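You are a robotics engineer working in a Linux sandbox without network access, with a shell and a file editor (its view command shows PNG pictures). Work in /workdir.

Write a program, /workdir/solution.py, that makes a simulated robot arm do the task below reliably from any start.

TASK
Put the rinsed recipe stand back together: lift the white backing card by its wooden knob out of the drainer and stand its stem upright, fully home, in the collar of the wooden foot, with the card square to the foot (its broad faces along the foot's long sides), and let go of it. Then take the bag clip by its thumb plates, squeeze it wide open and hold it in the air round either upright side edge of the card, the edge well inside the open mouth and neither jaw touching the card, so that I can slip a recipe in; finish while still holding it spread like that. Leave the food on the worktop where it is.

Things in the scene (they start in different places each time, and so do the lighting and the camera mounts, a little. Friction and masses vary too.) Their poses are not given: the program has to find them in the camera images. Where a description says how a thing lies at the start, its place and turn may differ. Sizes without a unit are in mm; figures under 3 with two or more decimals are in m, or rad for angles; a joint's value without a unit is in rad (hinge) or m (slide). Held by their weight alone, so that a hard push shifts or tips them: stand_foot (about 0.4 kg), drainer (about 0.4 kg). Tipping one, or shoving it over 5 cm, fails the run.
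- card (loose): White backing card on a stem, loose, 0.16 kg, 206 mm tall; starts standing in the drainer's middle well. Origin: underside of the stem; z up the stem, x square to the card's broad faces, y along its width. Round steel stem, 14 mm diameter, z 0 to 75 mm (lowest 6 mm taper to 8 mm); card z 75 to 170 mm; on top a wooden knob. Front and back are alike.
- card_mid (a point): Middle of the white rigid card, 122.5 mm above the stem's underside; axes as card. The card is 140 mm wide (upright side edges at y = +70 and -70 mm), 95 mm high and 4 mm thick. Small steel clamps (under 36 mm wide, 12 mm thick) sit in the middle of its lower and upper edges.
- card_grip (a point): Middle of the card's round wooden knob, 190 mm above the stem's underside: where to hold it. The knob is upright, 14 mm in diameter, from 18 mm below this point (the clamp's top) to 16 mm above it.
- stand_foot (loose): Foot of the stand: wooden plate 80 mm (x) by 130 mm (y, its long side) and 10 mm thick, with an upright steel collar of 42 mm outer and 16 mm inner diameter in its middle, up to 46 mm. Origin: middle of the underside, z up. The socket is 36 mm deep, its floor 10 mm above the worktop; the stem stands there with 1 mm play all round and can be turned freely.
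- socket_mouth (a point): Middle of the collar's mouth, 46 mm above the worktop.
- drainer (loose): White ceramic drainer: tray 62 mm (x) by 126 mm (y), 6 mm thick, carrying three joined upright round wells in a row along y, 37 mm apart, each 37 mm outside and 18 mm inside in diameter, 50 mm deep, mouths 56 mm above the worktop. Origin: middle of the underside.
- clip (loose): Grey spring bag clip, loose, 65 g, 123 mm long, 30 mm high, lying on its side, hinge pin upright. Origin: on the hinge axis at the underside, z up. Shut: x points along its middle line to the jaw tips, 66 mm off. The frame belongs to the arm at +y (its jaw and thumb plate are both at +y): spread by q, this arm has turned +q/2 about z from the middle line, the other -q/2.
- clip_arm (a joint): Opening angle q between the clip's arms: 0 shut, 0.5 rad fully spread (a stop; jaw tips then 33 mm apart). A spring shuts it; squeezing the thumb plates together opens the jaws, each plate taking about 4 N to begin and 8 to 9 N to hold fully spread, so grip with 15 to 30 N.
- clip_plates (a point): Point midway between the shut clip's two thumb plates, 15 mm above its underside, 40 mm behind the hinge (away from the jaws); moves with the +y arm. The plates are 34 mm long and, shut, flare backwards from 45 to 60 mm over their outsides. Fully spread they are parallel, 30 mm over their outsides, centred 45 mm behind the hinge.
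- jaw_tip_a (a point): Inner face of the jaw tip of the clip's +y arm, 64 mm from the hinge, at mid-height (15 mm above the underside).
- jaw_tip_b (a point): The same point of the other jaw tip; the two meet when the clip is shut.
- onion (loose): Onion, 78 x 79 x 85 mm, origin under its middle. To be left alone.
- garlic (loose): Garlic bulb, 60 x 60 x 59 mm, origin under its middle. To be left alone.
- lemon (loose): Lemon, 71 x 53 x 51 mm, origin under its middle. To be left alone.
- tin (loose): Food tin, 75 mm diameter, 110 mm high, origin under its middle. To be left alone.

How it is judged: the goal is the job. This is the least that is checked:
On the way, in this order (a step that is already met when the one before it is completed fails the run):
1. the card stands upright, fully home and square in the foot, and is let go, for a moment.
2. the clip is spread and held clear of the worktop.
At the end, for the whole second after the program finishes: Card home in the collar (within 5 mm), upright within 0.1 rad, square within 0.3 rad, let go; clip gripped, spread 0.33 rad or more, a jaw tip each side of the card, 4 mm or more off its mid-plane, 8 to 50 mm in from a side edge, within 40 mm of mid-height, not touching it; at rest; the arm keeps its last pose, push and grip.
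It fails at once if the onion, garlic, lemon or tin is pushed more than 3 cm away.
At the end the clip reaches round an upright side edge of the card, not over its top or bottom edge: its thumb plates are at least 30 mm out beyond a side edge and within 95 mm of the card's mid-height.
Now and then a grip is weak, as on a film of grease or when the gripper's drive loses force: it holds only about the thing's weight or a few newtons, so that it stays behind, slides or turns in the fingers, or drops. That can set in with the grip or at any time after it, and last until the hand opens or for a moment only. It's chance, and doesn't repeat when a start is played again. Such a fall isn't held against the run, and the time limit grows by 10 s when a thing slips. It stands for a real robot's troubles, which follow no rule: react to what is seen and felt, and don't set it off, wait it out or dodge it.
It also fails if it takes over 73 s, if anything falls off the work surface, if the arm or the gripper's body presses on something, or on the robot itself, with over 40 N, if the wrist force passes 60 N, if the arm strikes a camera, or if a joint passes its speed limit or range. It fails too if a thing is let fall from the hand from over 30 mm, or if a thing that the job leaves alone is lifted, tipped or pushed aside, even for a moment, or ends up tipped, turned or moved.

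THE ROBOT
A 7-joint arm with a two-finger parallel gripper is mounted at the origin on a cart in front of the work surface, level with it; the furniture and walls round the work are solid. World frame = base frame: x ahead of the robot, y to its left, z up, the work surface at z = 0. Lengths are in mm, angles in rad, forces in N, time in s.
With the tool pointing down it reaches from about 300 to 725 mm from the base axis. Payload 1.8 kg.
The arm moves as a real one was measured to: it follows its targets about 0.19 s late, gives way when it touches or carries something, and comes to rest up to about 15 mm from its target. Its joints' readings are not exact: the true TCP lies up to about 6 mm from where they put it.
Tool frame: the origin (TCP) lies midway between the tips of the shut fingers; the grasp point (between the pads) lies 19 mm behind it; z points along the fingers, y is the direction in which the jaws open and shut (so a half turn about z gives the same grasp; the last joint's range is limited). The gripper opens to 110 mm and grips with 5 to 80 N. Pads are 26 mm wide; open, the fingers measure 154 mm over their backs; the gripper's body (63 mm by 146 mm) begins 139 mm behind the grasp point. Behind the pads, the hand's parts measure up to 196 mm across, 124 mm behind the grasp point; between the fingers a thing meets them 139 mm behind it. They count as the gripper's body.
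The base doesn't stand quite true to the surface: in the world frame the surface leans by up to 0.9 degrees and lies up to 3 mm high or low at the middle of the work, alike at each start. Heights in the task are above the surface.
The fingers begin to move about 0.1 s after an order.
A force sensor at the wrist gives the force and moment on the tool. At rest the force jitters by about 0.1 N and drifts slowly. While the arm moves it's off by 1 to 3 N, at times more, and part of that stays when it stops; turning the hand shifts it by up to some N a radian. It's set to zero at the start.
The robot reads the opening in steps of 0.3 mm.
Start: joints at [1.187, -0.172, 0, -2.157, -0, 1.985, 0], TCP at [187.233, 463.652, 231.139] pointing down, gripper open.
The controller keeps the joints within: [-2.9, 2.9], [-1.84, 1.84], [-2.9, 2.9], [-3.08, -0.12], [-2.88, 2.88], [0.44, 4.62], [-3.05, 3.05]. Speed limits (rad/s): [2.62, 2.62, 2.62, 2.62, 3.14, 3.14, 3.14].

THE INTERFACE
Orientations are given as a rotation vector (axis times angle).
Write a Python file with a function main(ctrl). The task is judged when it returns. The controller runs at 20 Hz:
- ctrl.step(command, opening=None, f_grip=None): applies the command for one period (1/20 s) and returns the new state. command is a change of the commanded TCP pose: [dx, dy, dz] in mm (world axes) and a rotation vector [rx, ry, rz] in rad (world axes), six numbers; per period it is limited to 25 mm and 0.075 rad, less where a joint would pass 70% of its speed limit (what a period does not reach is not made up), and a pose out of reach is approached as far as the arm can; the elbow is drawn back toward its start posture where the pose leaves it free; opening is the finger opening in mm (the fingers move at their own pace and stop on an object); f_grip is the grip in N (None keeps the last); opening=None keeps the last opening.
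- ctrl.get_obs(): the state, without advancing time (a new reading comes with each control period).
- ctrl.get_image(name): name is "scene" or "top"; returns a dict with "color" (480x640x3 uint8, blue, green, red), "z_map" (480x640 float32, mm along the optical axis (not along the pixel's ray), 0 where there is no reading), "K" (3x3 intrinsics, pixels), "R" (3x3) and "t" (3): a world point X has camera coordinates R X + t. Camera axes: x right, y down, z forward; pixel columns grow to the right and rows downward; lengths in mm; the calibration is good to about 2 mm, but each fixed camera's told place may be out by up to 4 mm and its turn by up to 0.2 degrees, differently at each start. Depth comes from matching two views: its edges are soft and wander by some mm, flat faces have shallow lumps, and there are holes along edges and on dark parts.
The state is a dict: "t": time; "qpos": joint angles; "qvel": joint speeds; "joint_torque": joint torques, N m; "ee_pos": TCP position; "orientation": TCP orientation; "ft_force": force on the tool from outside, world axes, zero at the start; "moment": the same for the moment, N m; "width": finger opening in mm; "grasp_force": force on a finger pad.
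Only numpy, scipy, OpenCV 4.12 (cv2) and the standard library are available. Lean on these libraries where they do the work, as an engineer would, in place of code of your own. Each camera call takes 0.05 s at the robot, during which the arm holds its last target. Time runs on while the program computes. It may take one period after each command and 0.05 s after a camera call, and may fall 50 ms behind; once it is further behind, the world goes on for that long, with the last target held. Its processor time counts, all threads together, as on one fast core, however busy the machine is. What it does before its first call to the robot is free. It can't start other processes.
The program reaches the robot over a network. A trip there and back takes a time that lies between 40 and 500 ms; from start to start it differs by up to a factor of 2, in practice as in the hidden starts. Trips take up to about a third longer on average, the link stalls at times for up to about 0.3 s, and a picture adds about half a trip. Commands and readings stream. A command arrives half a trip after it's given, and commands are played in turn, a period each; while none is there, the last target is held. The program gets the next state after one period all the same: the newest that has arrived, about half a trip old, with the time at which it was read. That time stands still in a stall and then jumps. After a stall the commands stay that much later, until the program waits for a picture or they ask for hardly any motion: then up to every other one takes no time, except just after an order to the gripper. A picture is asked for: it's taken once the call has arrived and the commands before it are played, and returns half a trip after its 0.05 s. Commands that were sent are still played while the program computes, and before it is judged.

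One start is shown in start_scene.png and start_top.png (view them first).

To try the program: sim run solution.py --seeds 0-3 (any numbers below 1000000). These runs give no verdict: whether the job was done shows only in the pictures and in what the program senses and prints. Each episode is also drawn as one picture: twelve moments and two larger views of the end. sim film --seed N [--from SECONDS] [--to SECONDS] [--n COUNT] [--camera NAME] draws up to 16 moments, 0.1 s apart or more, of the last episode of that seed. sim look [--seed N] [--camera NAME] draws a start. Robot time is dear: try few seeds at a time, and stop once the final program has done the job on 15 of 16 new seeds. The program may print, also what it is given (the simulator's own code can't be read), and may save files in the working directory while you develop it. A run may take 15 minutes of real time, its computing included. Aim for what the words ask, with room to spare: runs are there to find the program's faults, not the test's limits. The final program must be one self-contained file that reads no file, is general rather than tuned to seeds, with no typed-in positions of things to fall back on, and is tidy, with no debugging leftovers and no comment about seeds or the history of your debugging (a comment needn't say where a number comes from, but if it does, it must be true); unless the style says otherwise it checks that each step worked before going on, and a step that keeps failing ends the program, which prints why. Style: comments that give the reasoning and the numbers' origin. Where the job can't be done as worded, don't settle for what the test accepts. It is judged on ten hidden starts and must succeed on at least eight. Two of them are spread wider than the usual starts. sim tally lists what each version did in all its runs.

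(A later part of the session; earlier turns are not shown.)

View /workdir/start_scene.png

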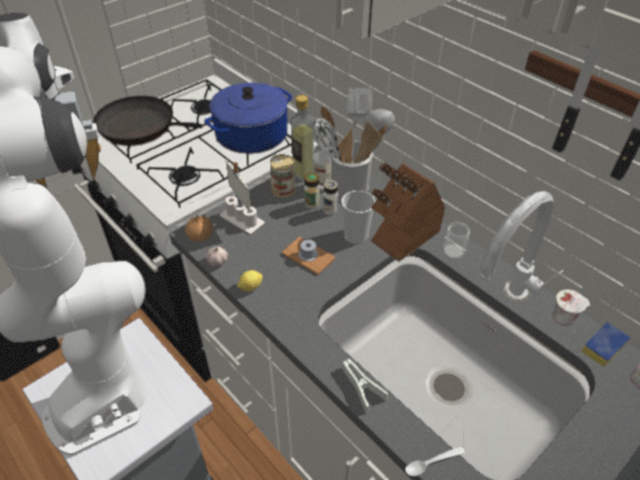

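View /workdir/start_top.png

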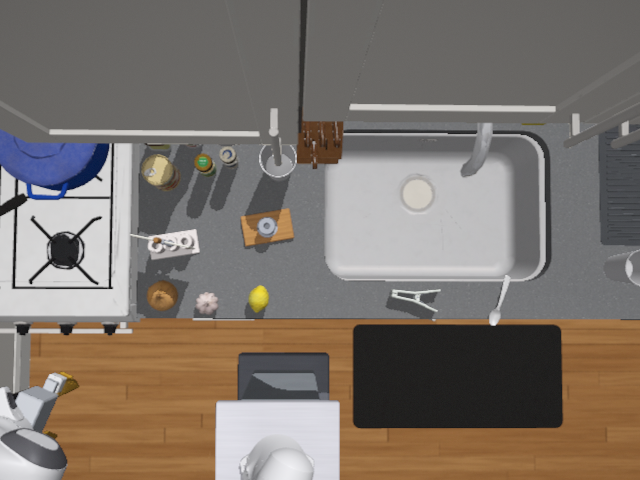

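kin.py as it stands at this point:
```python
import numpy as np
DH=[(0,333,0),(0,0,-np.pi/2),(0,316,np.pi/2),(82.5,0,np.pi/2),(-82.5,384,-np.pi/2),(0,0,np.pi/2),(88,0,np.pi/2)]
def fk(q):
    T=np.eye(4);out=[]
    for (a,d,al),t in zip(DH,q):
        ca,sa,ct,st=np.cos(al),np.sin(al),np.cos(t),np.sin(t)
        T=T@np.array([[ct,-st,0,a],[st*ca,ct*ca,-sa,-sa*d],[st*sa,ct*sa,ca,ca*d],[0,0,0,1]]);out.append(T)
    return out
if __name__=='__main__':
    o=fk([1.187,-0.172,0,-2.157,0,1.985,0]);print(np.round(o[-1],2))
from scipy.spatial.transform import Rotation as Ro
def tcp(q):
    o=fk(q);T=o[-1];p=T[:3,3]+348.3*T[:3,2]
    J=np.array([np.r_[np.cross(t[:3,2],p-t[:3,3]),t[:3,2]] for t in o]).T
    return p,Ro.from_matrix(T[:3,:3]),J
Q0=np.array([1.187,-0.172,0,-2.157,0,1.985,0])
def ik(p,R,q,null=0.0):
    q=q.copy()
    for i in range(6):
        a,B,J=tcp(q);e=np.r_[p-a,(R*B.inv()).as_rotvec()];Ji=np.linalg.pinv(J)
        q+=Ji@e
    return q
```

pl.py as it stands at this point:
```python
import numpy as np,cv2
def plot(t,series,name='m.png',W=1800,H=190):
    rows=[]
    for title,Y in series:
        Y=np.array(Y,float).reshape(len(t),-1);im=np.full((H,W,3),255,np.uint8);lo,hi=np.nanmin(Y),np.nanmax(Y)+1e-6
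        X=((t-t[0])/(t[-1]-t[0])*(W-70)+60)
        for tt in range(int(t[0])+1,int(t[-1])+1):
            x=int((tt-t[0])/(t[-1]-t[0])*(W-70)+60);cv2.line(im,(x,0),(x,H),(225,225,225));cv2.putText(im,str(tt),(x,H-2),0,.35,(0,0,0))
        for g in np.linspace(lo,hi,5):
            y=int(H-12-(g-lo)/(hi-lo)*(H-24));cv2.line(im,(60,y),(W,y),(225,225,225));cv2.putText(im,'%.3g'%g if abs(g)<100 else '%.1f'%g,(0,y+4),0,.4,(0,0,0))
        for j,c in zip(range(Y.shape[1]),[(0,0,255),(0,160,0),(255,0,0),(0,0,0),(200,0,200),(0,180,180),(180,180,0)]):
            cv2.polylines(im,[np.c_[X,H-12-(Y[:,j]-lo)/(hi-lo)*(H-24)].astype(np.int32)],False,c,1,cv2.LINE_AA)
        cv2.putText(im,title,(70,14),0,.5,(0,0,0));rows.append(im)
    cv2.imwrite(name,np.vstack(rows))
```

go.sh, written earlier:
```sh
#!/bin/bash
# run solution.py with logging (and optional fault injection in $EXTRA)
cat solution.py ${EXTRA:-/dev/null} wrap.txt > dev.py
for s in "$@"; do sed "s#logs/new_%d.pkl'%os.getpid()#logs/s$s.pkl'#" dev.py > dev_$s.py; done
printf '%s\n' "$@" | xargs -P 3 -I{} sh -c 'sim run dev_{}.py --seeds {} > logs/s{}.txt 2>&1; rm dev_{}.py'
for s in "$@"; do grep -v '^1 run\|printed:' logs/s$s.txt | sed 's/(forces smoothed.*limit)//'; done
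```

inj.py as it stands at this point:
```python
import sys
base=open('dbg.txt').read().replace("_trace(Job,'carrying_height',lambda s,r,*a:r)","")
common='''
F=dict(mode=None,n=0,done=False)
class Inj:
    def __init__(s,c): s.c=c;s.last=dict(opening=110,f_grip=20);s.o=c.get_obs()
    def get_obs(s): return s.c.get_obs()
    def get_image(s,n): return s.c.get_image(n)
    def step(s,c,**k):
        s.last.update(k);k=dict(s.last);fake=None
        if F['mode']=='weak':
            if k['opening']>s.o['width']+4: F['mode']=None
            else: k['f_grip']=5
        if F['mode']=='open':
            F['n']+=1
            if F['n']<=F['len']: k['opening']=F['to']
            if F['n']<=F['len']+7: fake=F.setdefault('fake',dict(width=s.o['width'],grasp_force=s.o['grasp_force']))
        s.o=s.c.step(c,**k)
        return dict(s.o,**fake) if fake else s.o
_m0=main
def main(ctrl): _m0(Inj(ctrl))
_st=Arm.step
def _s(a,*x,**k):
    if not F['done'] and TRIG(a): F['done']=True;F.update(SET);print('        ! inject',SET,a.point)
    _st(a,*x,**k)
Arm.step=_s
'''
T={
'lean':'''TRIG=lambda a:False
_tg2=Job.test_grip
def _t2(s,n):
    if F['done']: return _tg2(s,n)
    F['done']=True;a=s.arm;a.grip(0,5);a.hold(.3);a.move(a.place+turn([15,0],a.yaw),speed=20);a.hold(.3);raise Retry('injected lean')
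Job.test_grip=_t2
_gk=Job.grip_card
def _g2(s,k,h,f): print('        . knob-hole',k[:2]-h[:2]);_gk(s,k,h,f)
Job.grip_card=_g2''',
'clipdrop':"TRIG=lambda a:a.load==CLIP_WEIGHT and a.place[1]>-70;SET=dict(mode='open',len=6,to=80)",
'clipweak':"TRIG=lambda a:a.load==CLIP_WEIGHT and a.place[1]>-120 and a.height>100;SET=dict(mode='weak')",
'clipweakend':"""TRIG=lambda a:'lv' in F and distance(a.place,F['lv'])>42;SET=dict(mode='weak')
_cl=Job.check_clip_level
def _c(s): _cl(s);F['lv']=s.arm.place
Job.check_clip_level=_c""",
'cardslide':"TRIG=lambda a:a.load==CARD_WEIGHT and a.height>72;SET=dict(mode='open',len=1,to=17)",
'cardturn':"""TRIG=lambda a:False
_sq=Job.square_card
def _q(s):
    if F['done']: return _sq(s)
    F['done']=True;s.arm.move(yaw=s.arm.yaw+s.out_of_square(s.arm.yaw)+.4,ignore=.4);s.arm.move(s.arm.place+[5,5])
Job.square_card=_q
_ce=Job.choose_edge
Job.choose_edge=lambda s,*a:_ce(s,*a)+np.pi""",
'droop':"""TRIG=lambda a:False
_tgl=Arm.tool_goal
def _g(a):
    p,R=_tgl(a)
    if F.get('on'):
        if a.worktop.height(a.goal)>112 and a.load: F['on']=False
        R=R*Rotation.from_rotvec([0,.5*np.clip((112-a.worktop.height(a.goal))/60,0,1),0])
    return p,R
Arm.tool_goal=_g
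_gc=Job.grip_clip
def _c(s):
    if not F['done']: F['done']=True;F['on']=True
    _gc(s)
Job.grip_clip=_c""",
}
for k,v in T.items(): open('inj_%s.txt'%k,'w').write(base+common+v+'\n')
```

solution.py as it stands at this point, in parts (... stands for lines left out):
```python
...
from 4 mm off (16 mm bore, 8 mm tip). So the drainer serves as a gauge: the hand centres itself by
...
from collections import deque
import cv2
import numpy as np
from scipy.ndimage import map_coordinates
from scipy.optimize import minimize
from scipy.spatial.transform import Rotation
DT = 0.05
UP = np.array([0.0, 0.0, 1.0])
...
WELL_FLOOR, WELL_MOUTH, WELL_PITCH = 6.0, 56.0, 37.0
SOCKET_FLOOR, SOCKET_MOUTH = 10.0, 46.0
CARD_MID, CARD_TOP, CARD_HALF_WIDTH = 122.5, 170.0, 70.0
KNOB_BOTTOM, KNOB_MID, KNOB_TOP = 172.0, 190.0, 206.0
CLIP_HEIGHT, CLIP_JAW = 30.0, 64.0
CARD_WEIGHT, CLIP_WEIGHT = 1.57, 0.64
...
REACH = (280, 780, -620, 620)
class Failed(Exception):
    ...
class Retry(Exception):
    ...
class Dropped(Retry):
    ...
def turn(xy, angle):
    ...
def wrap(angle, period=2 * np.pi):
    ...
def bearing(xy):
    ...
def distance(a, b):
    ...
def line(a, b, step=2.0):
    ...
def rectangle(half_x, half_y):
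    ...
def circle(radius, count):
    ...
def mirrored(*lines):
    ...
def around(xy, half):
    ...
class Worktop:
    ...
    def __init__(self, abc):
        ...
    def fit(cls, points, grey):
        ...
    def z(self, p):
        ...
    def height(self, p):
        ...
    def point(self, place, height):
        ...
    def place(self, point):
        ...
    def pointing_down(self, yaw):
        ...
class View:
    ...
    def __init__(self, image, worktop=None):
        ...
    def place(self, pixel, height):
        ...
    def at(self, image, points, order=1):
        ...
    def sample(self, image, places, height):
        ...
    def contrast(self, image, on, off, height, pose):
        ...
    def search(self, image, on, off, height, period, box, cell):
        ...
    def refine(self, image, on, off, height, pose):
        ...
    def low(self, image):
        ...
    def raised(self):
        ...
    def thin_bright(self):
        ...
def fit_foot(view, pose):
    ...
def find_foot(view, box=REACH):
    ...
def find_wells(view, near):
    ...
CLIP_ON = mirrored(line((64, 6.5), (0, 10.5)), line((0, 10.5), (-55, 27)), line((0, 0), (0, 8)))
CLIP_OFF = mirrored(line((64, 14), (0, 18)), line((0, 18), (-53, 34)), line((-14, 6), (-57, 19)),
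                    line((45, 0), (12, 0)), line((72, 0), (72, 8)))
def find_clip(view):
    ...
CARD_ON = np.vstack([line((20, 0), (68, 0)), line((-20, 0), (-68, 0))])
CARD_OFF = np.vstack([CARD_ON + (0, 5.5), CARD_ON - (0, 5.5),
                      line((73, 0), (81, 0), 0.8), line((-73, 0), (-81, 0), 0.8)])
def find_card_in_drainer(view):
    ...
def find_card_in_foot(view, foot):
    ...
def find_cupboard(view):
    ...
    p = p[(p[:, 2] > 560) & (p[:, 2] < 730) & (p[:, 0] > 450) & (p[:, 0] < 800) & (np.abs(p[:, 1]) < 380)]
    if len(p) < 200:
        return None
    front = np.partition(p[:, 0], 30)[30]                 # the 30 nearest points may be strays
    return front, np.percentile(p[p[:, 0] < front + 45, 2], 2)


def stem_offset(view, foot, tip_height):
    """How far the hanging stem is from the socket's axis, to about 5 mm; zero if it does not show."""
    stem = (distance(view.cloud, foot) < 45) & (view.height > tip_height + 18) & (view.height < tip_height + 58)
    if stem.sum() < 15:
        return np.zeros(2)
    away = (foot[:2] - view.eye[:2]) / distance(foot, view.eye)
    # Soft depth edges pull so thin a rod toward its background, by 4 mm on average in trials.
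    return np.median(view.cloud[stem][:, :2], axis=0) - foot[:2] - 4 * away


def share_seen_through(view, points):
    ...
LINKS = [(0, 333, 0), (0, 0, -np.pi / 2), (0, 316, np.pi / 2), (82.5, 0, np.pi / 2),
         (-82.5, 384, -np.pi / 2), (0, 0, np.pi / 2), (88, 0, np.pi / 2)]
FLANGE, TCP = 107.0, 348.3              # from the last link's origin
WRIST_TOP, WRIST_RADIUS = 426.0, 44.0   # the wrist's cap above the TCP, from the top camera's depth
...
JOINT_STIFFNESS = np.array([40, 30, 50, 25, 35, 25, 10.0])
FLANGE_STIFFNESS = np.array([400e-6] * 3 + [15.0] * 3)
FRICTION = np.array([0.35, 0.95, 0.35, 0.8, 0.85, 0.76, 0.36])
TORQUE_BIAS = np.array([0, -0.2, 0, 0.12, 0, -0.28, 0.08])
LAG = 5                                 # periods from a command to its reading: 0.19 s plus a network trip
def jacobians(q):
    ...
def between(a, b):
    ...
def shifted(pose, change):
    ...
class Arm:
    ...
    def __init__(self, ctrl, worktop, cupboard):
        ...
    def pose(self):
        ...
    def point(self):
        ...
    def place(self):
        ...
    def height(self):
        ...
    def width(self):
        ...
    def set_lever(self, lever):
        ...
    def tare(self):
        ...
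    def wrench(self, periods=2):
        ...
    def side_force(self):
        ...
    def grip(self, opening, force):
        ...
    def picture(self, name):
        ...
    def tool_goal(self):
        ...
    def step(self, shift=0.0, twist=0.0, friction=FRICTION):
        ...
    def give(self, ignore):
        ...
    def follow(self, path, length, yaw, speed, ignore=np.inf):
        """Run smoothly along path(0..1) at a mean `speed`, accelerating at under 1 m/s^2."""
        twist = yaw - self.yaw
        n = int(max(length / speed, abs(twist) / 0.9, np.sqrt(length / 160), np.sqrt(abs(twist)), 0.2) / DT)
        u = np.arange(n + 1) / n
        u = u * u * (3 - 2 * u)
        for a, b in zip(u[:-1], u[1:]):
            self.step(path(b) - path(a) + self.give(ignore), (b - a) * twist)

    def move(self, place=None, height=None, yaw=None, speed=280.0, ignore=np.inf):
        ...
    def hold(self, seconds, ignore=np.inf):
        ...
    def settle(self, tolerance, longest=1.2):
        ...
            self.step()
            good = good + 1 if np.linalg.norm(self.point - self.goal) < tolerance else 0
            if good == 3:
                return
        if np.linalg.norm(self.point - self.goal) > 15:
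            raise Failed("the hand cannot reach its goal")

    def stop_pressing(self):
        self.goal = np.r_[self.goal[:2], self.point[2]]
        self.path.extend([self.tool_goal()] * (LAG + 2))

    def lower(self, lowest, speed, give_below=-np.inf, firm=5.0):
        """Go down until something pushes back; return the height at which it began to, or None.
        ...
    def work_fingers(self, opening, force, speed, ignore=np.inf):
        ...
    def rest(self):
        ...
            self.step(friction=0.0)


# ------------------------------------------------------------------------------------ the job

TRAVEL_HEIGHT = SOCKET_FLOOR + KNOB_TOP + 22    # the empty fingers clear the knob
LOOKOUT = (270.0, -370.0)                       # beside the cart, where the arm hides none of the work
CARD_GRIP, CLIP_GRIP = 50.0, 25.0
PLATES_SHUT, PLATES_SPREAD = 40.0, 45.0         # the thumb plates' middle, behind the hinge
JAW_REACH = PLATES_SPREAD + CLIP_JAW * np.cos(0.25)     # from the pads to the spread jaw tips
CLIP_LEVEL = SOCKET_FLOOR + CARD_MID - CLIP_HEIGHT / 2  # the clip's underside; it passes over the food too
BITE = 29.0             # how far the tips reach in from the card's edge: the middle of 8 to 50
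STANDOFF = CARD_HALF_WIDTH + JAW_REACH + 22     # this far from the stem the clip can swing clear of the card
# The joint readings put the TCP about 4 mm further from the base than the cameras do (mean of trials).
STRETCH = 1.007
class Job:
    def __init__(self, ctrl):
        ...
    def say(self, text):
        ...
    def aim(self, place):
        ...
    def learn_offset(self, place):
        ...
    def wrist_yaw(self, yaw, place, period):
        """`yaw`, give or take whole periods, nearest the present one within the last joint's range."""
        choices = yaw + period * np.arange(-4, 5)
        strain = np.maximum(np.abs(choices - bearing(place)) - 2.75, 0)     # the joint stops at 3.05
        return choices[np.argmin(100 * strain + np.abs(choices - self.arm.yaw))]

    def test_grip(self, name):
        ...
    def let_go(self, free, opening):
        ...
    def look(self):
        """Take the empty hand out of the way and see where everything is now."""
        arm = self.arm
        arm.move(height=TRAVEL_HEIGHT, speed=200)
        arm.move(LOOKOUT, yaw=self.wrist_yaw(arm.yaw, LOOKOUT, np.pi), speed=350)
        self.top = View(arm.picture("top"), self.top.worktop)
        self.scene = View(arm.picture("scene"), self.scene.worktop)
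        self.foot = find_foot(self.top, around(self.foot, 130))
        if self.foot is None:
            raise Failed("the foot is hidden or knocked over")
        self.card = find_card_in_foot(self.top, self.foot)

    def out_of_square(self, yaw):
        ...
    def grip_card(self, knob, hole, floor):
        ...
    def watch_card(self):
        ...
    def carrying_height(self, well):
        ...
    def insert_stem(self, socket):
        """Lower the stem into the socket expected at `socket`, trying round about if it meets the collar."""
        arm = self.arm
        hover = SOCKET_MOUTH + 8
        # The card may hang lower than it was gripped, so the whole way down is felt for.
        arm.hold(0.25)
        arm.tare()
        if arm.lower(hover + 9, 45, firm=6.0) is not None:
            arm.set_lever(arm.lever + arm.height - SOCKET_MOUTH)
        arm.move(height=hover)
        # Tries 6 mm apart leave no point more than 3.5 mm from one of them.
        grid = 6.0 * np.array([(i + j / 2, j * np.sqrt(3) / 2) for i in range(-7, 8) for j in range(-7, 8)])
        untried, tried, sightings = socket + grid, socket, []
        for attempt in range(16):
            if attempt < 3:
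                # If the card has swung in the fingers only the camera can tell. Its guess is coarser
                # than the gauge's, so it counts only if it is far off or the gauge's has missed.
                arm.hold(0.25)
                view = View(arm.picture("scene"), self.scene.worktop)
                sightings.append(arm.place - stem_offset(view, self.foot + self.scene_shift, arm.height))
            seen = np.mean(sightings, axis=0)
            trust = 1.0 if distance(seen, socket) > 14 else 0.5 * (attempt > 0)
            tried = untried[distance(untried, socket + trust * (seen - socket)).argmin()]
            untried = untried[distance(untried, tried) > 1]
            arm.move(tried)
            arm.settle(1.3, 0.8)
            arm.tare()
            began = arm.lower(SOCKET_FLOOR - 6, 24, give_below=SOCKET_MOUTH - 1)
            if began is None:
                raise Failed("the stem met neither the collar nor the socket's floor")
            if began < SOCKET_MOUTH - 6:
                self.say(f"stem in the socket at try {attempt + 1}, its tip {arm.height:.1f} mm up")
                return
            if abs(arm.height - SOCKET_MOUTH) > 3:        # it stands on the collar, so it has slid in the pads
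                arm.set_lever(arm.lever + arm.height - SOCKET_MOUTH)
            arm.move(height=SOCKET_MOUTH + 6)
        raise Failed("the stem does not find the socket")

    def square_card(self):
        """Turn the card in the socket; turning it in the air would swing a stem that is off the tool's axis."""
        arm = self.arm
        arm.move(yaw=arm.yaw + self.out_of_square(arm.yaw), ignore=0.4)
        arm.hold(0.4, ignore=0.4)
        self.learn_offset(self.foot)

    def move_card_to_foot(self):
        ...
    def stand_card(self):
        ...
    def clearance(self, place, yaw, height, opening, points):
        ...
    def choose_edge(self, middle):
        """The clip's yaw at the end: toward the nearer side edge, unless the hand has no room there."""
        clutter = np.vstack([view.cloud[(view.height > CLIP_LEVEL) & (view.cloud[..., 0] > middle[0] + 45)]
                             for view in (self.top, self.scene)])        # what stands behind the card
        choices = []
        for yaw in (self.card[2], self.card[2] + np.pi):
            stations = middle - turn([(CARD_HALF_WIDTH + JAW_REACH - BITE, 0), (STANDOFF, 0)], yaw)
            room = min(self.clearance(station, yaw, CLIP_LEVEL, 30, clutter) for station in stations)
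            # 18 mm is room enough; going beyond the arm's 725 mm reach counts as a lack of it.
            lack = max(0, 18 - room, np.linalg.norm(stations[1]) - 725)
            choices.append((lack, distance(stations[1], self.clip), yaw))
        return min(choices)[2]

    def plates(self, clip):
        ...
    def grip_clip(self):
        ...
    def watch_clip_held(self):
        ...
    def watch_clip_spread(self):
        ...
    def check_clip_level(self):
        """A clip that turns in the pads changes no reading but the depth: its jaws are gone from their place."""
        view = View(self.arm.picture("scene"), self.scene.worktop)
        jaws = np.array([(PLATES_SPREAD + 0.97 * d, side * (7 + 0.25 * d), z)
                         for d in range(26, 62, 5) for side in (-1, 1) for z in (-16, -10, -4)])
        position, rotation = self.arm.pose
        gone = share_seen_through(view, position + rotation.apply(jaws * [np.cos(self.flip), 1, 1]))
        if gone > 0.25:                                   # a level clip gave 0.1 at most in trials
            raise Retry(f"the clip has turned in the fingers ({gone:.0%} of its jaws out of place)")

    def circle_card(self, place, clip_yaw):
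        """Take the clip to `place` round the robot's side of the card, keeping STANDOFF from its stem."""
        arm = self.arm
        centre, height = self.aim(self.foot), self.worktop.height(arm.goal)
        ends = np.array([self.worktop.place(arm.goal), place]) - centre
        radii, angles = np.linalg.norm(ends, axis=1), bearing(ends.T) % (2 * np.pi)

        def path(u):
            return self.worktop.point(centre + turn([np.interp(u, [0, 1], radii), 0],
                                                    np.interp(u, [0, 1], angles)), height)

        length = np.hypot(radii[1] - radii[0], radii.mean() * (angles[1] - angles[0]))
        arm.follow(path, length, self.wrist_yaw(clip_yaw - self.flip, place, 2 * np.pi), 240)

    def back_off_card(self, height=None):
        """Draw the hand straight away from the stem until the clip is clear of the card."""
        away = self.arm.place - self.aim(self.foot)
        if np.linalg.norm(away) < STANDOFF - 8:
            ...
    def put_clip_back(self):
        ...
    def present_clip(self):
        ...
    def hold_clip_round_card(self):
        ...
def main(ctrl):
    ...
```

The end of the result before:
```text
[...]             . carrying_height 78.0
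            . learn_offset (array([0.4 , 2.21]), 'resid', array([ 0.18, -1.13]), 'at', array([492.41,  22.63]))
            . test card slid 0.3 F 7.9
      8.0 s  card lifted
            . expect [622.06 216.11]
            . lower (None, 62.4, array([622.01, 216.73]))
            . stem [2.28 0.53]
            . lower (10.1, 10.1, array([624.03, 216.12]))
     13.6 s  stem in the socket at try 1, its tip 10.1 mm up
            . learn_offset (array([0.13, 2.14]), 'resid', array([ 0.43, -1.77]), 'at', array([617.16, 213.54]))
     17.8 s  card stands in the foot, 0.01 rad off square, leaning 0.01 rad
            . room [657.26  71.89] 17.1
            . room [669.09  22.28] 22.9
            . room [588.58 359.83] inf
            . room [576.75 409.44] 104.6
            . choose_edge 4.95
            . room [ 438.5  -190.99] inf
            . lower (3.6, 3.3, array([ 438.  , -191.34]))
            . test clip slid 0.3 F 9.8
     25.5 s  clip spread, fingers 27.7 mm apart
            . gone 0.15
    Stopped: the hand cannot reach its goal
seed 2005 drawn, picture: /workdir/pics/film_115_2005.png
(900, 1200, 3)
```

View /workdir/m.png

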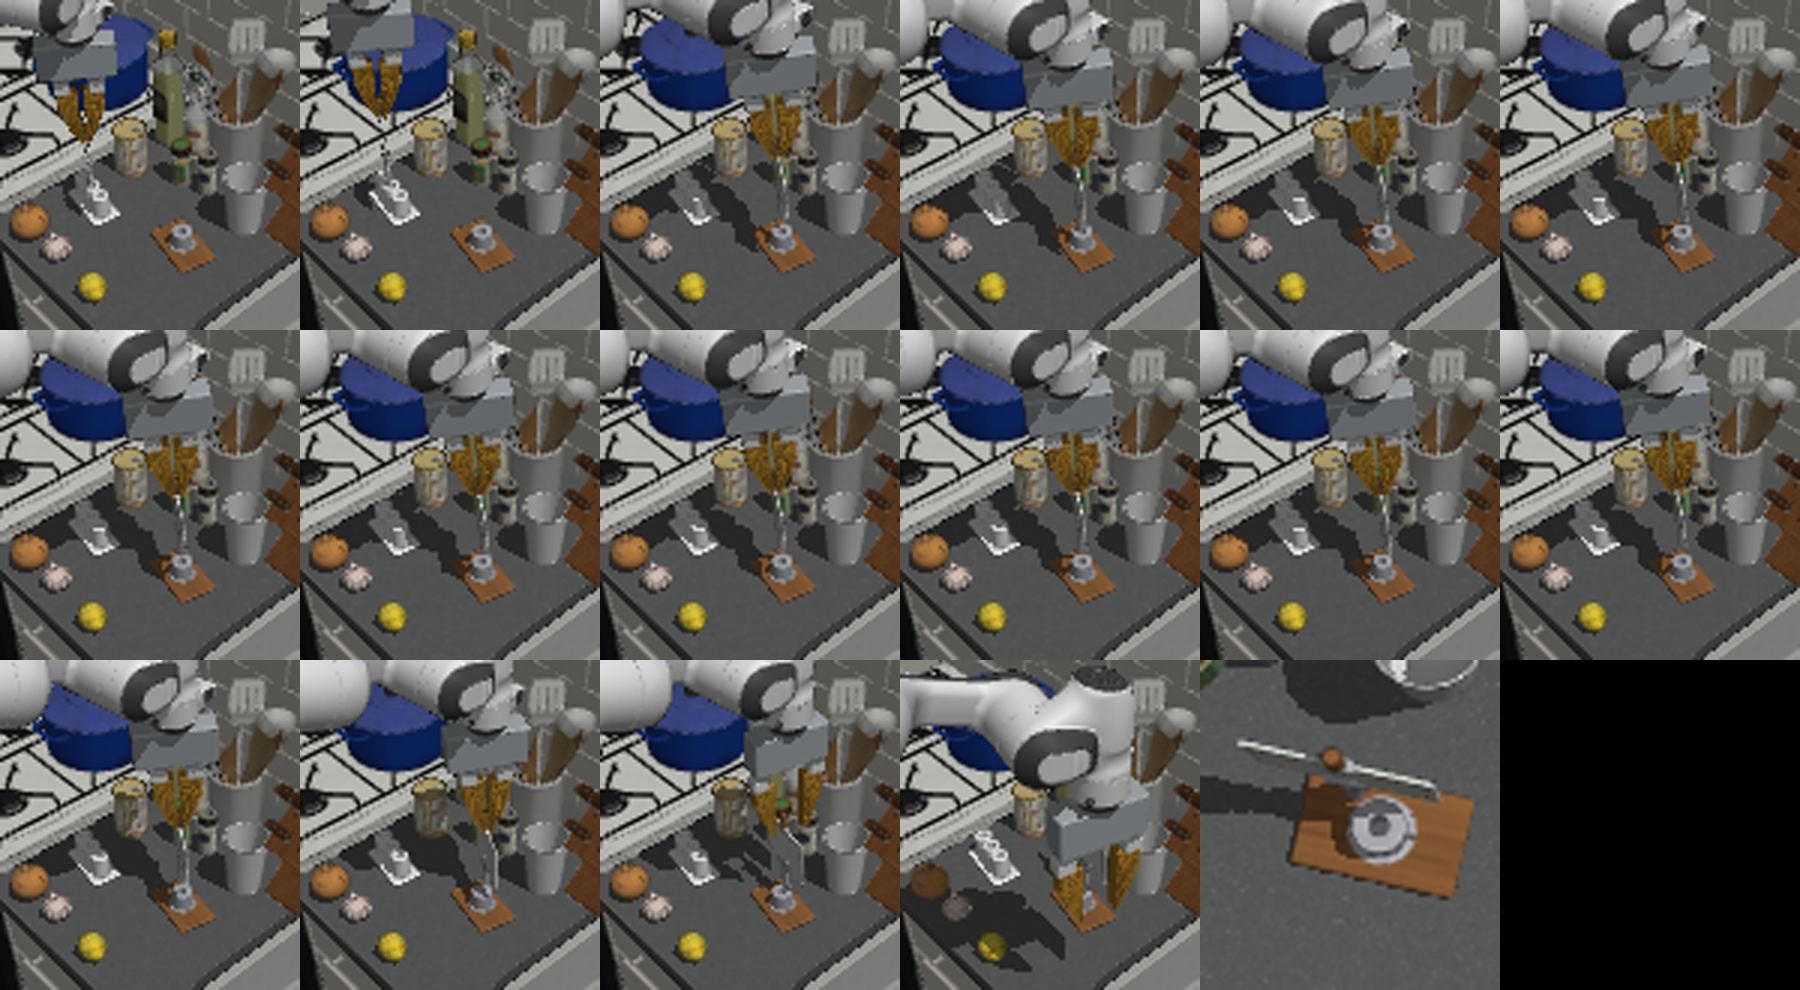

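```bash
cd /workdir; python3 - <<'E'
import pickle,numpy as np
from kin import *
from pl import plot
np.set_printoptions(suppress=True,precision=2,linewidth=200)
L,I=pickle.load(open('logs/s2005.pkl','rb'));p=I[0][2]['ee_pos'].copy();R=Ro.from_rotvec(I[0][2]['orientation']);C=[]
for c,k,o in L: p=p+c[:3];R=Ro.from_rotvec(c[3:])*R;C.append((p,R))
for i in range(len(L)-115,len(L),4):
    o=L[i][2];print('%.2f'%o['t'],o['ee_pos'],C[i-4][0]-o['ee_pos'],(C[i-4][1]*Ro.from_rotvec(o['orientation']).inv()).as_rotvec(),o['qpos'],'%.2f'%np.abs(o['qvel']).max(),o['ft_force'],L[i][0][:3])
E
```

```text
25.12 [ 437.91 -191.04    7.3 ] [ 3.87 -0.97 -8.37] [ 0.   -0.01  0.  ] [-0.39  0.11 -0.02 -2.48 -0.01  2.59 -1.66] 0.00 [-0.95  0.15  2.49] [-0.09 -0.03 -1.25]
25.32 [ 437.94 -191.05    7.19] [  2.7   -0.39 -13.42] [ 0.   -0.01  0.  ] [-0.39  0.11 -0.02 -2.48 -0.01  2.59 -1.66] 0.00 [-2.12  0.63  6.05] [-0.25  0.14 -1.29]
25.52 [ 437.94 -191.05    7.06] [  1.88   0.13 -18.4 ] [ 0.01 -0.01  0.  ] [-0.39  0.11 -0.02 -2.48 -0.01  2.59 -1.66] 0.01 [-3.35  1.33 10.56] [-0.49  0.2   0.11]
25.73 [ 438.19 -191.14    7.34] [-0.42  0.67 -0.46] [0.01 0.01 0.  ] [-0.39  0.11 -0.02 -2.48 -0.01  2.6  -1.66] 0.00 [-0.08 -0.15  0.94] [-0.08 -0.07  6.86]
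25.93 [ 438.1  -191.08    8.04] [-2.87  1.12 21.35] [0.01 0.01 0.  ] [-0.39  0.11 -0.02 -2.48 -0.01  2.59 -1.66] 0.10 [-0.1   0.02 -1.73] [-0.07 -0.06 10.4 ]
26.12 [ 437.98 -190.84   21.99] [-3.06  0.57 45.15] [0.   0.01 0.  ] [-0.39  0.08 -0.02 -2.46 -0.01  2.54 -1.66] 0.43 [ 0.95 -0.29 -0.56] [-1.28  0.51  9.  ]
26.32 [ 440.48 -191.33   60.03] [-7.37  1.23 46.98] [-0.  0. -0.] [-0.39  0.   -0.02 -2.43 -0.01  2.43 -1.66] 0.59 [ 0.13 -0.29 -1.88] [-1.24  0.79  2.95]
26.52 [ 440.6  -190.81  103.73] [-11.63   3.3   25.87] [ 0.    0.01 -0.  ] [-0.39 -0.08 -0.01 -2.41 -0.01  2.32 -1.66] 0.42 [0.16 0.85 0.8 ] [-2.47  2.67 -0.12]
26.73 [ 437.41 -189.28  128.27] [-13.09   7.72   1.94] [ 0.    0.02 -0.03] [-0.39 -0.14 -0.01 -2.4  -0.01  2.27 -1.66] 0.14 [-0.31 -0.12  0.78] [-6.14  5.42 -0.19]
26.93 [ 432.25 -184.58  128.99] [-19.26  17.51  -1.41] [-0.   -0.02 -0.07] [-0.39 -0.16 -0.01 -2.42 -0.01  2.27 -1.64] 0.26 [ 0.95 -1.25  0.3 ] [-8.36  8.73 -0.1 ]
27.12 [ 414.06 -168.1   122.35] [-30.41  33.78   4.79] [ 0.   -0.03 -0.11] [-0.39 -0.2   0.01 -2.49 -0.01  2.27 -1.56] 0.50 [ 0.77 -1.06 -0.84] [-8.96 12.22 -0.15]
27.32 [ 387.46 -136.38  120.93] [-39.27  45.74   5.7 ] [-0.   -0.03 -0.14] [-0.39 -0.31  0.05 -2.59  0.02  2.27 -1.44] 0.78 [ 1.06 -0.46  0.5 ] [-7.87 15.37 -0.2 ]
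27.52 [358.38 -88.8  121.45] [-43.79  55.09   4.46] [-0.   -0.02 -0.17] [-0.36 -0.46  0.12 -2.73  0.07  2.27 -1.25] 1.09 [ 2.01 -0.34 -0.56] [-5.38 17.67 -0.3 ]
27.73 [318.33 -22.64 123.01] [-37.64  59.55   3.97] [-0.01 -0.02 -0.19] [-0.29 -0.63  0.22 -2.83  0.17  2.18 -1.  ] 1.40 [0.88 1.57 0.67] [-1.62 18.1  -0.32]
27.93 [289.57  49.81 126.32] [-21.35  59.93  -0.63] [-0.01 -0.02 -0.21] [-0.19 -0.78  0.37 -2.89  0.31  2.1  -0.69] 1.67 [-1.11 -1.55 -1.44] [ 8.45 17.9   1.83]
28.12 [276.08 117.82 125.51] [ 5.52 62.02 -0.12] [ 0.01 -0.02 -0.21] [-0.11 -0.84  0.55 -2.89  0.46  2.09 -0.36] 1.67 [-1.71  0.77 -0.55] [ 6.28 15.8  -0.06]
28.32 [281.39 175.34 126.88] [20.95 75.19 -5.14] [ 0.04  0.03 -0.22] [-0.09 -0.8   0.71 -2.82  0.53  2.11 -0.03] 1.70 [-1.21 -1.17  1.08] [10.17 16.25 -0.22]
28.52 [301.84 239.93 127.39] [34.5  76.74 -6.41] [ 0.05  0.05 -0.24] [-0.15 -0.66  0.87 -2.67  0.53  2.18  0.32] 1.85 [-1.8   0.43 -0.19] [11.2  10.7  -0.15]
28.73 [334.09 295.3  119.03] [48.   64.91  2.06] [ 0.06  0.04 -0.24] [-0.34 -0.45  1.1  -2.48  0.39  2.23  0.71] 1.96 [-0.68  3.   -0.06] [11.34  7.09 -0.04]
28.93 [372.15 315.08 115.97] [55.64 78.85  4.77] [ 0.15  0.05 -0.32] [-0.56 -0.21  1.33 -2.33  0.05  2.24  1.1 ] 1.97 [-1.54 -0.59 -3.18] [9.47 2.83 0.25]
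29.12 [422.9  357.66 155.56] [ 39.88  50.51 -32.47] [ 0.07  0.14 -0.32] [-0.42  0.04  1.2  -2.16 -0.22  2.21  1.47] 1.42 [-1.17  1.77  3.29] [ 7.15  1.   -0.11]
29.32 [451.43 377.99 150.58] [ 42.17  36.12 -27.49] [ 0.    0.06 -0.25] [-0.24  0.25  1.01 -2.   -0.3   2.13  1.66] 0.89 [0.58 1.52 1.31] [12.4  -0.01 -0.35]
29.52 [474.36 383.3  122.88] [63.34 33.39 -0.87] [-0.03 -0.01 -0.28] [-0.12  0.38  0.87 -1.89 -0.33  2.11  1.78] 0.68 [ 0.13  0.11 -2.94] [ 4.79 -0.78 -0.14]
29.73 [507.62 387.54 117.37] [53.07 26.56  3.96] [-0.03 -0.02 -0.23] [ 0.    0.46  0.74 -1.76 -0.33  2.07  1.9 ] 0.60 [ 1.12  1.19 -1.61] [ 2.27 -0.6  -0.07]
29.93 [535.26 385.26 117.5 ] [38.3  25.99  3.46] [-0.02 -0.01 -0.19] [ 0.08  0.5   0.65 -1.67 -0.33  2.05  1.97] 0.39 [ 1.08 -1.5  -0.21] [ 0.03 -0.08 -0.05]
30.39 [552.12 383.97 114.21] [24.45 26.24  6.54] [-0.01 -0.   -0.13] [ 0.19  0.52  0.52 -1.61 -0.29  2.04  2.  ] 0.11 [ 0.19  0.08 -0.39] [ 0.01 -0.04 -0.03]
30.59 [551.8  385.4  113.22] [24.81 24.41  7.39] [-0.01 -0.   -0.13] [ 0.21  0.52  0.5  -1.61 -0.28  2.04  2.  ] 0.16 [ 0.16 -0.2  -0.57] [ 0.   -0.04 -0.03]
30.79 [552.2  385.52 111.24] [24.44 24.14  9.26] [-0.01 -0.01 -0.11] [ 0.24  0.52  0.46 -1.6  -0.26  2.04  2.  ] 0.19 [-0.15 -0.25 -0.6 ] [ 0.   -0.04 -0.02]
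30.99 [552.2  385.96 109.88] [24.45 23.52 10.52] [-0.01 -0.01 -0.11] [ 0.27  0.52  0.42 -1.6  -0.24  2.04  2.  ] 0.18 [-0.12 -0.17 -0.64] [ 0.   -0.04 -0.02]
```

```bash
cd /workdir; python3 - <<'E'
s=open('solution.py').read()
def rep(a,b):
    global s
    assert s.count(a)==1,(a,s.count(a));s=s.replace(a,b)
# stem sighting
rep('''def stem_offset(view, foot, tip_height):
    """How far the hanging stem is from the socket's axis, to about 5 mm; zero if it does not show."""''',
'''def stem_offset(view, foot, tip_height, card_yaw):
    """How far the hanging stem is from the socket's axis, to 5 or 10 mm; zero if it does not show."""''')
rep('''    return np.median(view.cloud[stem][:, :2], axis=0) - foot[:2] - 4 * away
''','''    offset = np.median(view.cloud[stem][:, :2], axis=0) - foot[:2] - 4 * away
    if abs(wrap(card_yaw - bearing(away), np.pi)) < 0.2:  # edge-on, the card's near half spoils the range
        offset -= (offset @ away) * away
    return offset
''')
a=s.index("        untried, tried, sightings =");b=s.index("    def square_card")
s=s[:a]+'''        untried, guess, sightings, off_collar = socket + grid, socket, [], False
        for attempt in range(1, 17):
            tried = untried[distance(untried, guess).argmin()]
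            untried = untried[distance(untried, tried) > 1]
            arm.move(tried)
            arm.settle(1.3, 0.8)
            arm.tare()
            began = arm.lower(SOCKET_FLOOR - 6, 24, give_below=SOCKET_MOUTH - 1)
            if began is not None and began > SOCKET_MOUTH - 6:
                if abs(arm.height - SOCKET_MOUTH) > 3:    # it stands on the collar, so it has slid in the pads
                    arm.set_lever(arm.lever + arm.height - SOCKET_MOUTH)
            elif self.stem_is_enclosed():
                self.say(f"stem in the socket at try {attempt}, its tip {arm.height:.1f} mm up")
                return
            else:
                off_collar = True
            arm.move(height=SOCKET_MOUTH + 6, speed=60)
            # If the card has swung in the fingers only the camera can tell. It is much coarser than
            # the gauge, so at first it only says on which side to try, and counts more as misses add up.
            if attempt <= 3 or off_collar:
                arm.hold(0.25)
                view = View(arm.picture("scene"), self.scene.worktop)
                sightings.append(arm.place - stem_offset(view, self.foot + self.scene_shift, arm.height, arm.yaw))
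            trust = 1.0 if off_collar else 0.2 if attempt < 3 else 0.7
            guess = socket + trust * (np.mean(sightings, axis=0) - socket)
        raise Failed("the stem does not find the socket")

    def stem_is_enclosed(self):
        """The plate beside the collar is as high as the socket's floor, but only the socket has a wall each side."""
        arm = self.arm
        place, height = arm.place, arm.height
        across = np.r_[turn([0, 1], arm.yaw), 0]          # this way the pads hold the card's lean by shape
        arm.move(place, height + 4)                       # off the floor, whose friction would feel like a wall
        arm.hold(0.3)
        walls = []
        for side in (1, -1):
            for _ in range(22):
                arm.step(0.8 * side * across)
                if -side * (arm.side_force() @ across) > 0.9:
                    walls.append(arm.place)
                    break
        if len(walls) < 2 or distance(*walls) > 9:        # 2 mm of play, and the pads give a little
            return False
        arm.move(np.mean(walls, axis=0))
        arm.lower(SOCKET_FLOOR - 6, 24, give_below=np.inf)
        return True

'''+s[b:]
# speed limit and resync
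rep('''        n = int(max(length / speed, abs(twist) / 0.9, np.sqrt(length / 160), np.sqrt(abs(twist)), 0.2) / DT)
''','''        # The last joint makes up the hand's turn and the arm's swing. Its peak, 1.5 times its mean,
        # is kept to 1.4 rad/s, well below the speed at which the controller cuts commands short.
        swing = np.diff([bearing(self.goal + path(u) - path(0)) for u in np.linspace(0, 1, 21)]) * 20
        wrist = max(np.abs(swing).max(), np.abs(swing - twist).max())
        n = int(max(length / speed, abs(twist) / 0.9, 1.5 * wrist / 1.4,
                    np.sqrt(length / 160), np.sqrt(abs(twist)), 0.2) / DT)
''')
a=s.index("        good = 0\n");b=s.index("    def stop_pressing")
s=s[:a]+'''        for _ in range(2):
            good = 0
            for _ in range(round(longest / DT)):
                self.step()
                good = good + 1 if np.linalg.norm(self.point - self.goal) < tolerance else 0
                if good == 3:
                    return
            if np.linalg.norm(self.point - self.goal) < 7:
                return
            # Friction does not explain so much: the controller has cut a command short, so send the rest.
            self.commanded = shifted(self.commanded, between(self.path[-1], self.pose))
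        raise Failed("the hand cannot reach its goal")

'''+s[b:]
rep("        for _ in range(2):\n            good = 0","        for _ in range(3):\n            good = 0")
rep('''        def path(u):
            return self.worktop.point(centre + turn([np.interp(u, [0, 1], radii), 0],
                                                    np.interp(u, [0, 1], angles)), height)

        length = np.hypot(radii[1] - radii[0], radii.mean() * (angles[1] - angles[0]))
''','''        power = 1 + abs(angles[1] - angles[0])            # a long way round hugs the card, not the robot's base

        def path(u):
            radius = STANDOFF + (radii - STANDOFF) @ [(1 - u) ** power, u ** power]
            return self.worktop.point(centre + turn([radius, 0], np.interp(u, [0, 1], angles)), height)

        length = np.linalg.norm(np.diff([path(u) for u in np.linspace(0, 1, 21)], axis=0), axis=1).sum()
''')
rep("- centre\n        radii, angles = np.linalg.norm(ends, axis=1), bearing(ends.T) % (2 * np.pi)\n\n","- centre\n        radii, angles = np.linalg.norm(ends, axis=1), bearing(ends.T) % (2 * np.pi)\n")
rep("# 18 mm is room enough;","# The wedge is drawn large, so 10 mm is room enough;")
rep("going beyond the arm's 725 mm reach counts as a lack of it.","going beyond the 725 mm reach is a lack too.")
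rep("18 - room","10 - room")
rep('''        arm.move(LOOKOUT, yaw=self.wrist_yaw(arm.yaw, LOOKOUT, np.pi), speed=350)
''','''        yaw = bearing(LOOKOUT) + np.clip(arm.yaw - bearing(LOOKOUT), -WRIST_RANGE, WRIST_RANGE)
        arm.move(LOOKOUT, yaw=yaw, speed=350)
''')
rep("- 2.75, 0)     # the joint stops at 3.05","- WRIST_RANGE, 0)")
rep("CARD_GRIP, CLIP_GRIP = 50.0, 25.0\n","WRIST_RANGE = 2.75                              # of the last joint, which stops at 3.05\nCARD_GRIP, CLIP_GRIP = 50.0, 25.0\n")
rep("a level clip gave 0.1 at most","a level clip gave 0.15 at most")
open('solution.py','w').write(s)
d=open('dbg.txt').read()
d+='''
_se=Job.stem_is_enclosed
def _e(s):
    tr=[];w=s.arm.watch;t0=s.arm.state['t'];p=s.arm.place;n=turn([0,1],s.arm.yaw)
    s.arm.watch=lambda:(tr.append(((s.arm.place-p)@n,s.arm.side_force()[:2]@n)),w())
    r=_se(s);s.arm.watch=w;tr=np.array(tr);print('        . enclosed',r,'%.1fs'%(s.arm.state['t']-t0),'pos',tr[:,0].min().round(1),tr[:,0].max().round(1),'F',tr[:,1].min().round(1),tr[:,1].max().round(1));return r
Job.stem_is_enclosed=_e
'''
open('dbg.txt','w').write(d)
open('inj_far.txt','w').write(d+"\n_ce=Job.choose_edge\nJob.choose_edge=lambda s,*a:_ce(s,*a)+np.pi\n")
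open('inj_off.txt','w').write(d+"\n_i2=Job.insert_stem\ndef _i3(s,k): k=k+turn([30,3],s.arm.yaw);s.arm.move(k);_i2(s,k)\nJob.insert_stem=_i3\n")
open('inj_off2.txt','w').write(d+"\n_i2=Job.insert_stem\ndef _i3(s,k): k=k+turn([-12,0],s.arm.yaw);s.arm.move(k);_i2(s,k)\nJob.insert_stem=_i3\n")
E
awk 'length>120' solution.py; EXTRA=dbg.txt ./go.sh 2002; EXTRA=inj_far.txt ./go.sh 2005; EXTRA=inj_off.txt ./go.sh 26;  EXTRA=inj_off2.txt ./go.sh 27
```

```text
seed 2002: ran (35.86 s, 0.71 s of it while the program computed)
  peaks : {'wrist_N': 9.28, 'joint_speed': 0.27}
            . carrying_height 78.0
            . learn_offset (array([ 2.38, -3.18]), 'resid', array([-1.46, -2.31]), 'at', array([567.89, 261.83]))
            . test card slid 0.4 F 7.8
      8.8 s  card lifted
            . expect [630.31  37.14]
            . lower (None, 62.5, array([631.87,  35.62]))
            . lower (9.4, 9.3, array([632.01,  34.74]))
            . lower (9.3, 9.3, array([633.73,  34.81]))
            . enclosed True 3.0s pos -3.3 4.3 F -1.6 1.1
     17.9 s  stem in the socket at try 1, its tip 9.3 mm up
            . learn_offset (array([ 3.26, -3.37]), 'resid', array([-1.1 , -5.25]), 'at', array([625.02,  42.33]))
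     22.1 s  card stands in the foot, 0.00 rad off square, leaning 0.01 rad
            . room [ 605.92 -106.54] 71.3
            . room [ 595.52 -156.47] 104.7
            . room [666.3  183.26] 13.8
            . room [676.7  233.19] 0.0
            . choose_edge 1.37
            . room [ 416.24 -250.43] 83.4
            . lower (6.0, 5.6, array([ 416.25, -250.84]))
            . test clip slid 0.3 F 8.4
     29.6 s  clip spread, fingers 28.3 mm apart
            . gone 0.0
     34.5 s  clip held round the card's edge, fingers 28.3 mm apart, hand 0.9 mm off its aim
seed 2002 drawn, picture: /workdir/pics/film_117_2002.png
seed 2005: ran (56.53 s, 0.46 s of it while the program computed)
  peaks : {'wrist_N': 8.1, 'joint_speed': 0.39}
            . carrying_height 78.0
            . learn_offset (array([0.42, 2.21]), 'resid', array([ 0.18, -1.15]), 'at', array([492.41,  22.63]))
            . test card slid 0.3 F 7.9
      8.1 s  card lifted
            . expect [622.08 216.1 ]
            . lower (None, 62.3, array([622.  , 216.62]))
            . lower (10.3, 10.2, array([623.88, 216.07]))
            . enclosed False 2.2s pos -0.3 4.0 F -1.5 0.9
            . stem [11.51  2.83]
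            . lower (46.6, 46.5, array([619.5 , 212.25]))
            . stem [ 0.02 -1.96]
            . lower (46.6, 46.4, array([616.98, 216.65]))
            . stem [-3.82 -3.5 ]
            . lower (46.5, 46.5, array([620.14, 222.49]))
            . stem [1.66 7.61]
            . lower (46.5, 46.4, array([626.32, 211.25]))
            . stem [ 4.37 -1.96]
            . lower (46.4, 46.4, array([614.43, 210.01]))
            . stem [-7.7  -4.68]
            . lower (46.4, 46.5, array([625.34, 222.84]))
            . stem [4.66 7.96]
            . lower (10.4, 10.3, array([629.56, 216.98]))
            . enclosed False 2.3s pos 0.1 5.1 F -1.6 1.5
            . stem [16.71  3.3 ]
            . lower (46.3, 46.3, array([613.93, 221.05]))
            . stem [-7.36  6.77]
            . lower (46.7, 46.5, array([623.03, 205.9 ]))
            . stem [-3.02 -9.26]
            . lower (46.3, 46.4, array([616.91, 205.06]))
            . stem [-5.64 -9.01]
            . lower (45.8, 45.6, array([609.8 , 217.13]))
            . stem [-13.72  -2.2 ]
            . lower (46.5, 46.5, array([631.35, 211.83]))
            . stem [10.41 -3.75]
            . lower (46.6, 46.5, array([622.44, 227.67]))
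            . stem [ 1.05 10.99]
            . lower (46.7, 46.6, array([629.53, 204.89]))
            . stem [  4.13 -10.75]
            . lower (46.5, 46.5, array([631.33, 222.5 ]))
            . stem [7.67 5.64]
    Stopped: the stem does not find the socket
seed 2005 drawn, picture: /workdir/pics/film_118_2005.png
seed 26: ran (57.88 s, 0.72 s of it while the program computed)
  peaks : {'wrist_N': 10.09, 'joint_speed': 0.42}
            . carrying_height 78.0
            . learn_offset (array([0.73, 0.24]), 'resid', array([-0.02,  0.07]), 'at', array([597.34,  27.19]))
            . test card slid 0.4 F 7.6
      9.5 s  card lifted
            . expect [533.05 238.41]
            . lower (None, 62.7, array([535.05, 238.72]))
            . lower (9.9, 9.8, array([535.78, 238.44]))
            . enclosed False 2.7s pos -0.6 15.5 F -0.4 1.5
            . stem [-8.62 32.47]
            . lower (10.0, 9.8, array([546.52, 210.6 ]))
            . enclosed False 2.2s pos -0.7 5.2 F -1.5 1.5
            . stem [11.84  7.78]
            . lower (45.8, 46.0, array([542.97, 202.63]))
            . stem [-0.28 -0.26]
            . lower (45.8, 45.7, array([540.2 , 207.51]))
            . stem [-2.45  0.77]
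            . lower (45.9, 45.8, array([549.05, 202.85]))
            . stem [ 3.99 -1.89]
            . lower (45.8, 46.0, array([537.22, 201.74]))
            . stem [-4.96 -2.81]
            . lower (9.9, 9.8, array([545.34, 211.32]))
            . lower (9.9, 9.8, array([545.45, 211.29]))
            . enclosed True 3.0s pos -1.1 4.7 F -1.5 1.6
     39.8 s  stem in the socket at try 7, its tip 9.8 mm up
            . learn_offset (array([1.28, 0.31]), 'resid', array([-0.07,  0.51]), 'at', array([537.88, 207.97]))
     43.8 s  card stands in the foot, 0.01 rad off square, leaning 0.01 rad
            . room [561.47  61.79] 128.7
            . room [568.24  11.24] 98.8
            . room [522.2 355.2] inf
            . room [515.43 405.74] inf
            . choose_edge 1.7
            . room [ 425.75 -280.32] 55.4
            . lower (-0.3, -0.2, array([ 424.86, -279.77]))
            . test clip slid 0.3 F 9.5
     52.0 s  clip spread, fingers 28.0 mm apart
            . gone 0.04
     56.5 s  clip held round the card's edge, fingers 28.0 mm apart, hand 1.5 mm off its aim
seed 26 drawn, picture: /workdir/pics/film_119_26.png
seed 27: ran (36.94 s, 0.7 s of it while the program computed)
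  peaks : {'wrist_N': 8.9, 'joint_speed': 0.4}
            . carrying_height 78.0
            . learn_offset (array([-0.68,  3.18]), 'resid', array([ 0.16, -0.95]), 'at', array([576.68, 208.85]))
            . test card slid 0.4 F 7.8
      8.7 s  card lifted
            . expect [620.9    5.23]
            . lower (None, 61.1, array([621.74,   4.59]))
            . lower (46.0, 45.9, array([622.52,   5.62]))
            . stem [  4.51 -10.86]
            . lower (10.0, 9.8, array([619.87,  15.15]))
            . lower (9.7, 9.8, array([620.89,  15.1 ]))
            . enclosed True 3.0s pos -2.1 4.3 F -1.3 1.3
     19.6 s  stem in the socket at try 2, its tip 9.8 mm up
            . learn_offset (array([0.29, 3.08]), 'resid', array([-0.29, -2.9 ]), 'at', array([615.1 ,  14.72]))
     23.8 s  card stands in the foot, 0.01 rad off square, leaning 0.01 rad
            . room [ 606.24 -129.59] 77.2
            . room [ 600.79 -180.3 ] inf
            . room [637.87 164.73] 62.5
            . room [643.32 215.44] 61.0
            . choose_edge 1.46
            . room [ 453.04 -307.14] inf
            . lower (4.9, 5.1, array([ 453.1 , -306.88]))
            . test clip slid 0.3 F 8.8
     31.4 s  clip spread, fingers 28.3 mm apart
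            . gone 0.04
     35.6 s  clip held round the card's edge, fingers 28.3 mm apart, hand 1.0 mm off its aim
seed 27 drawn, picture: /workdir/pics/film_120_27.png
```

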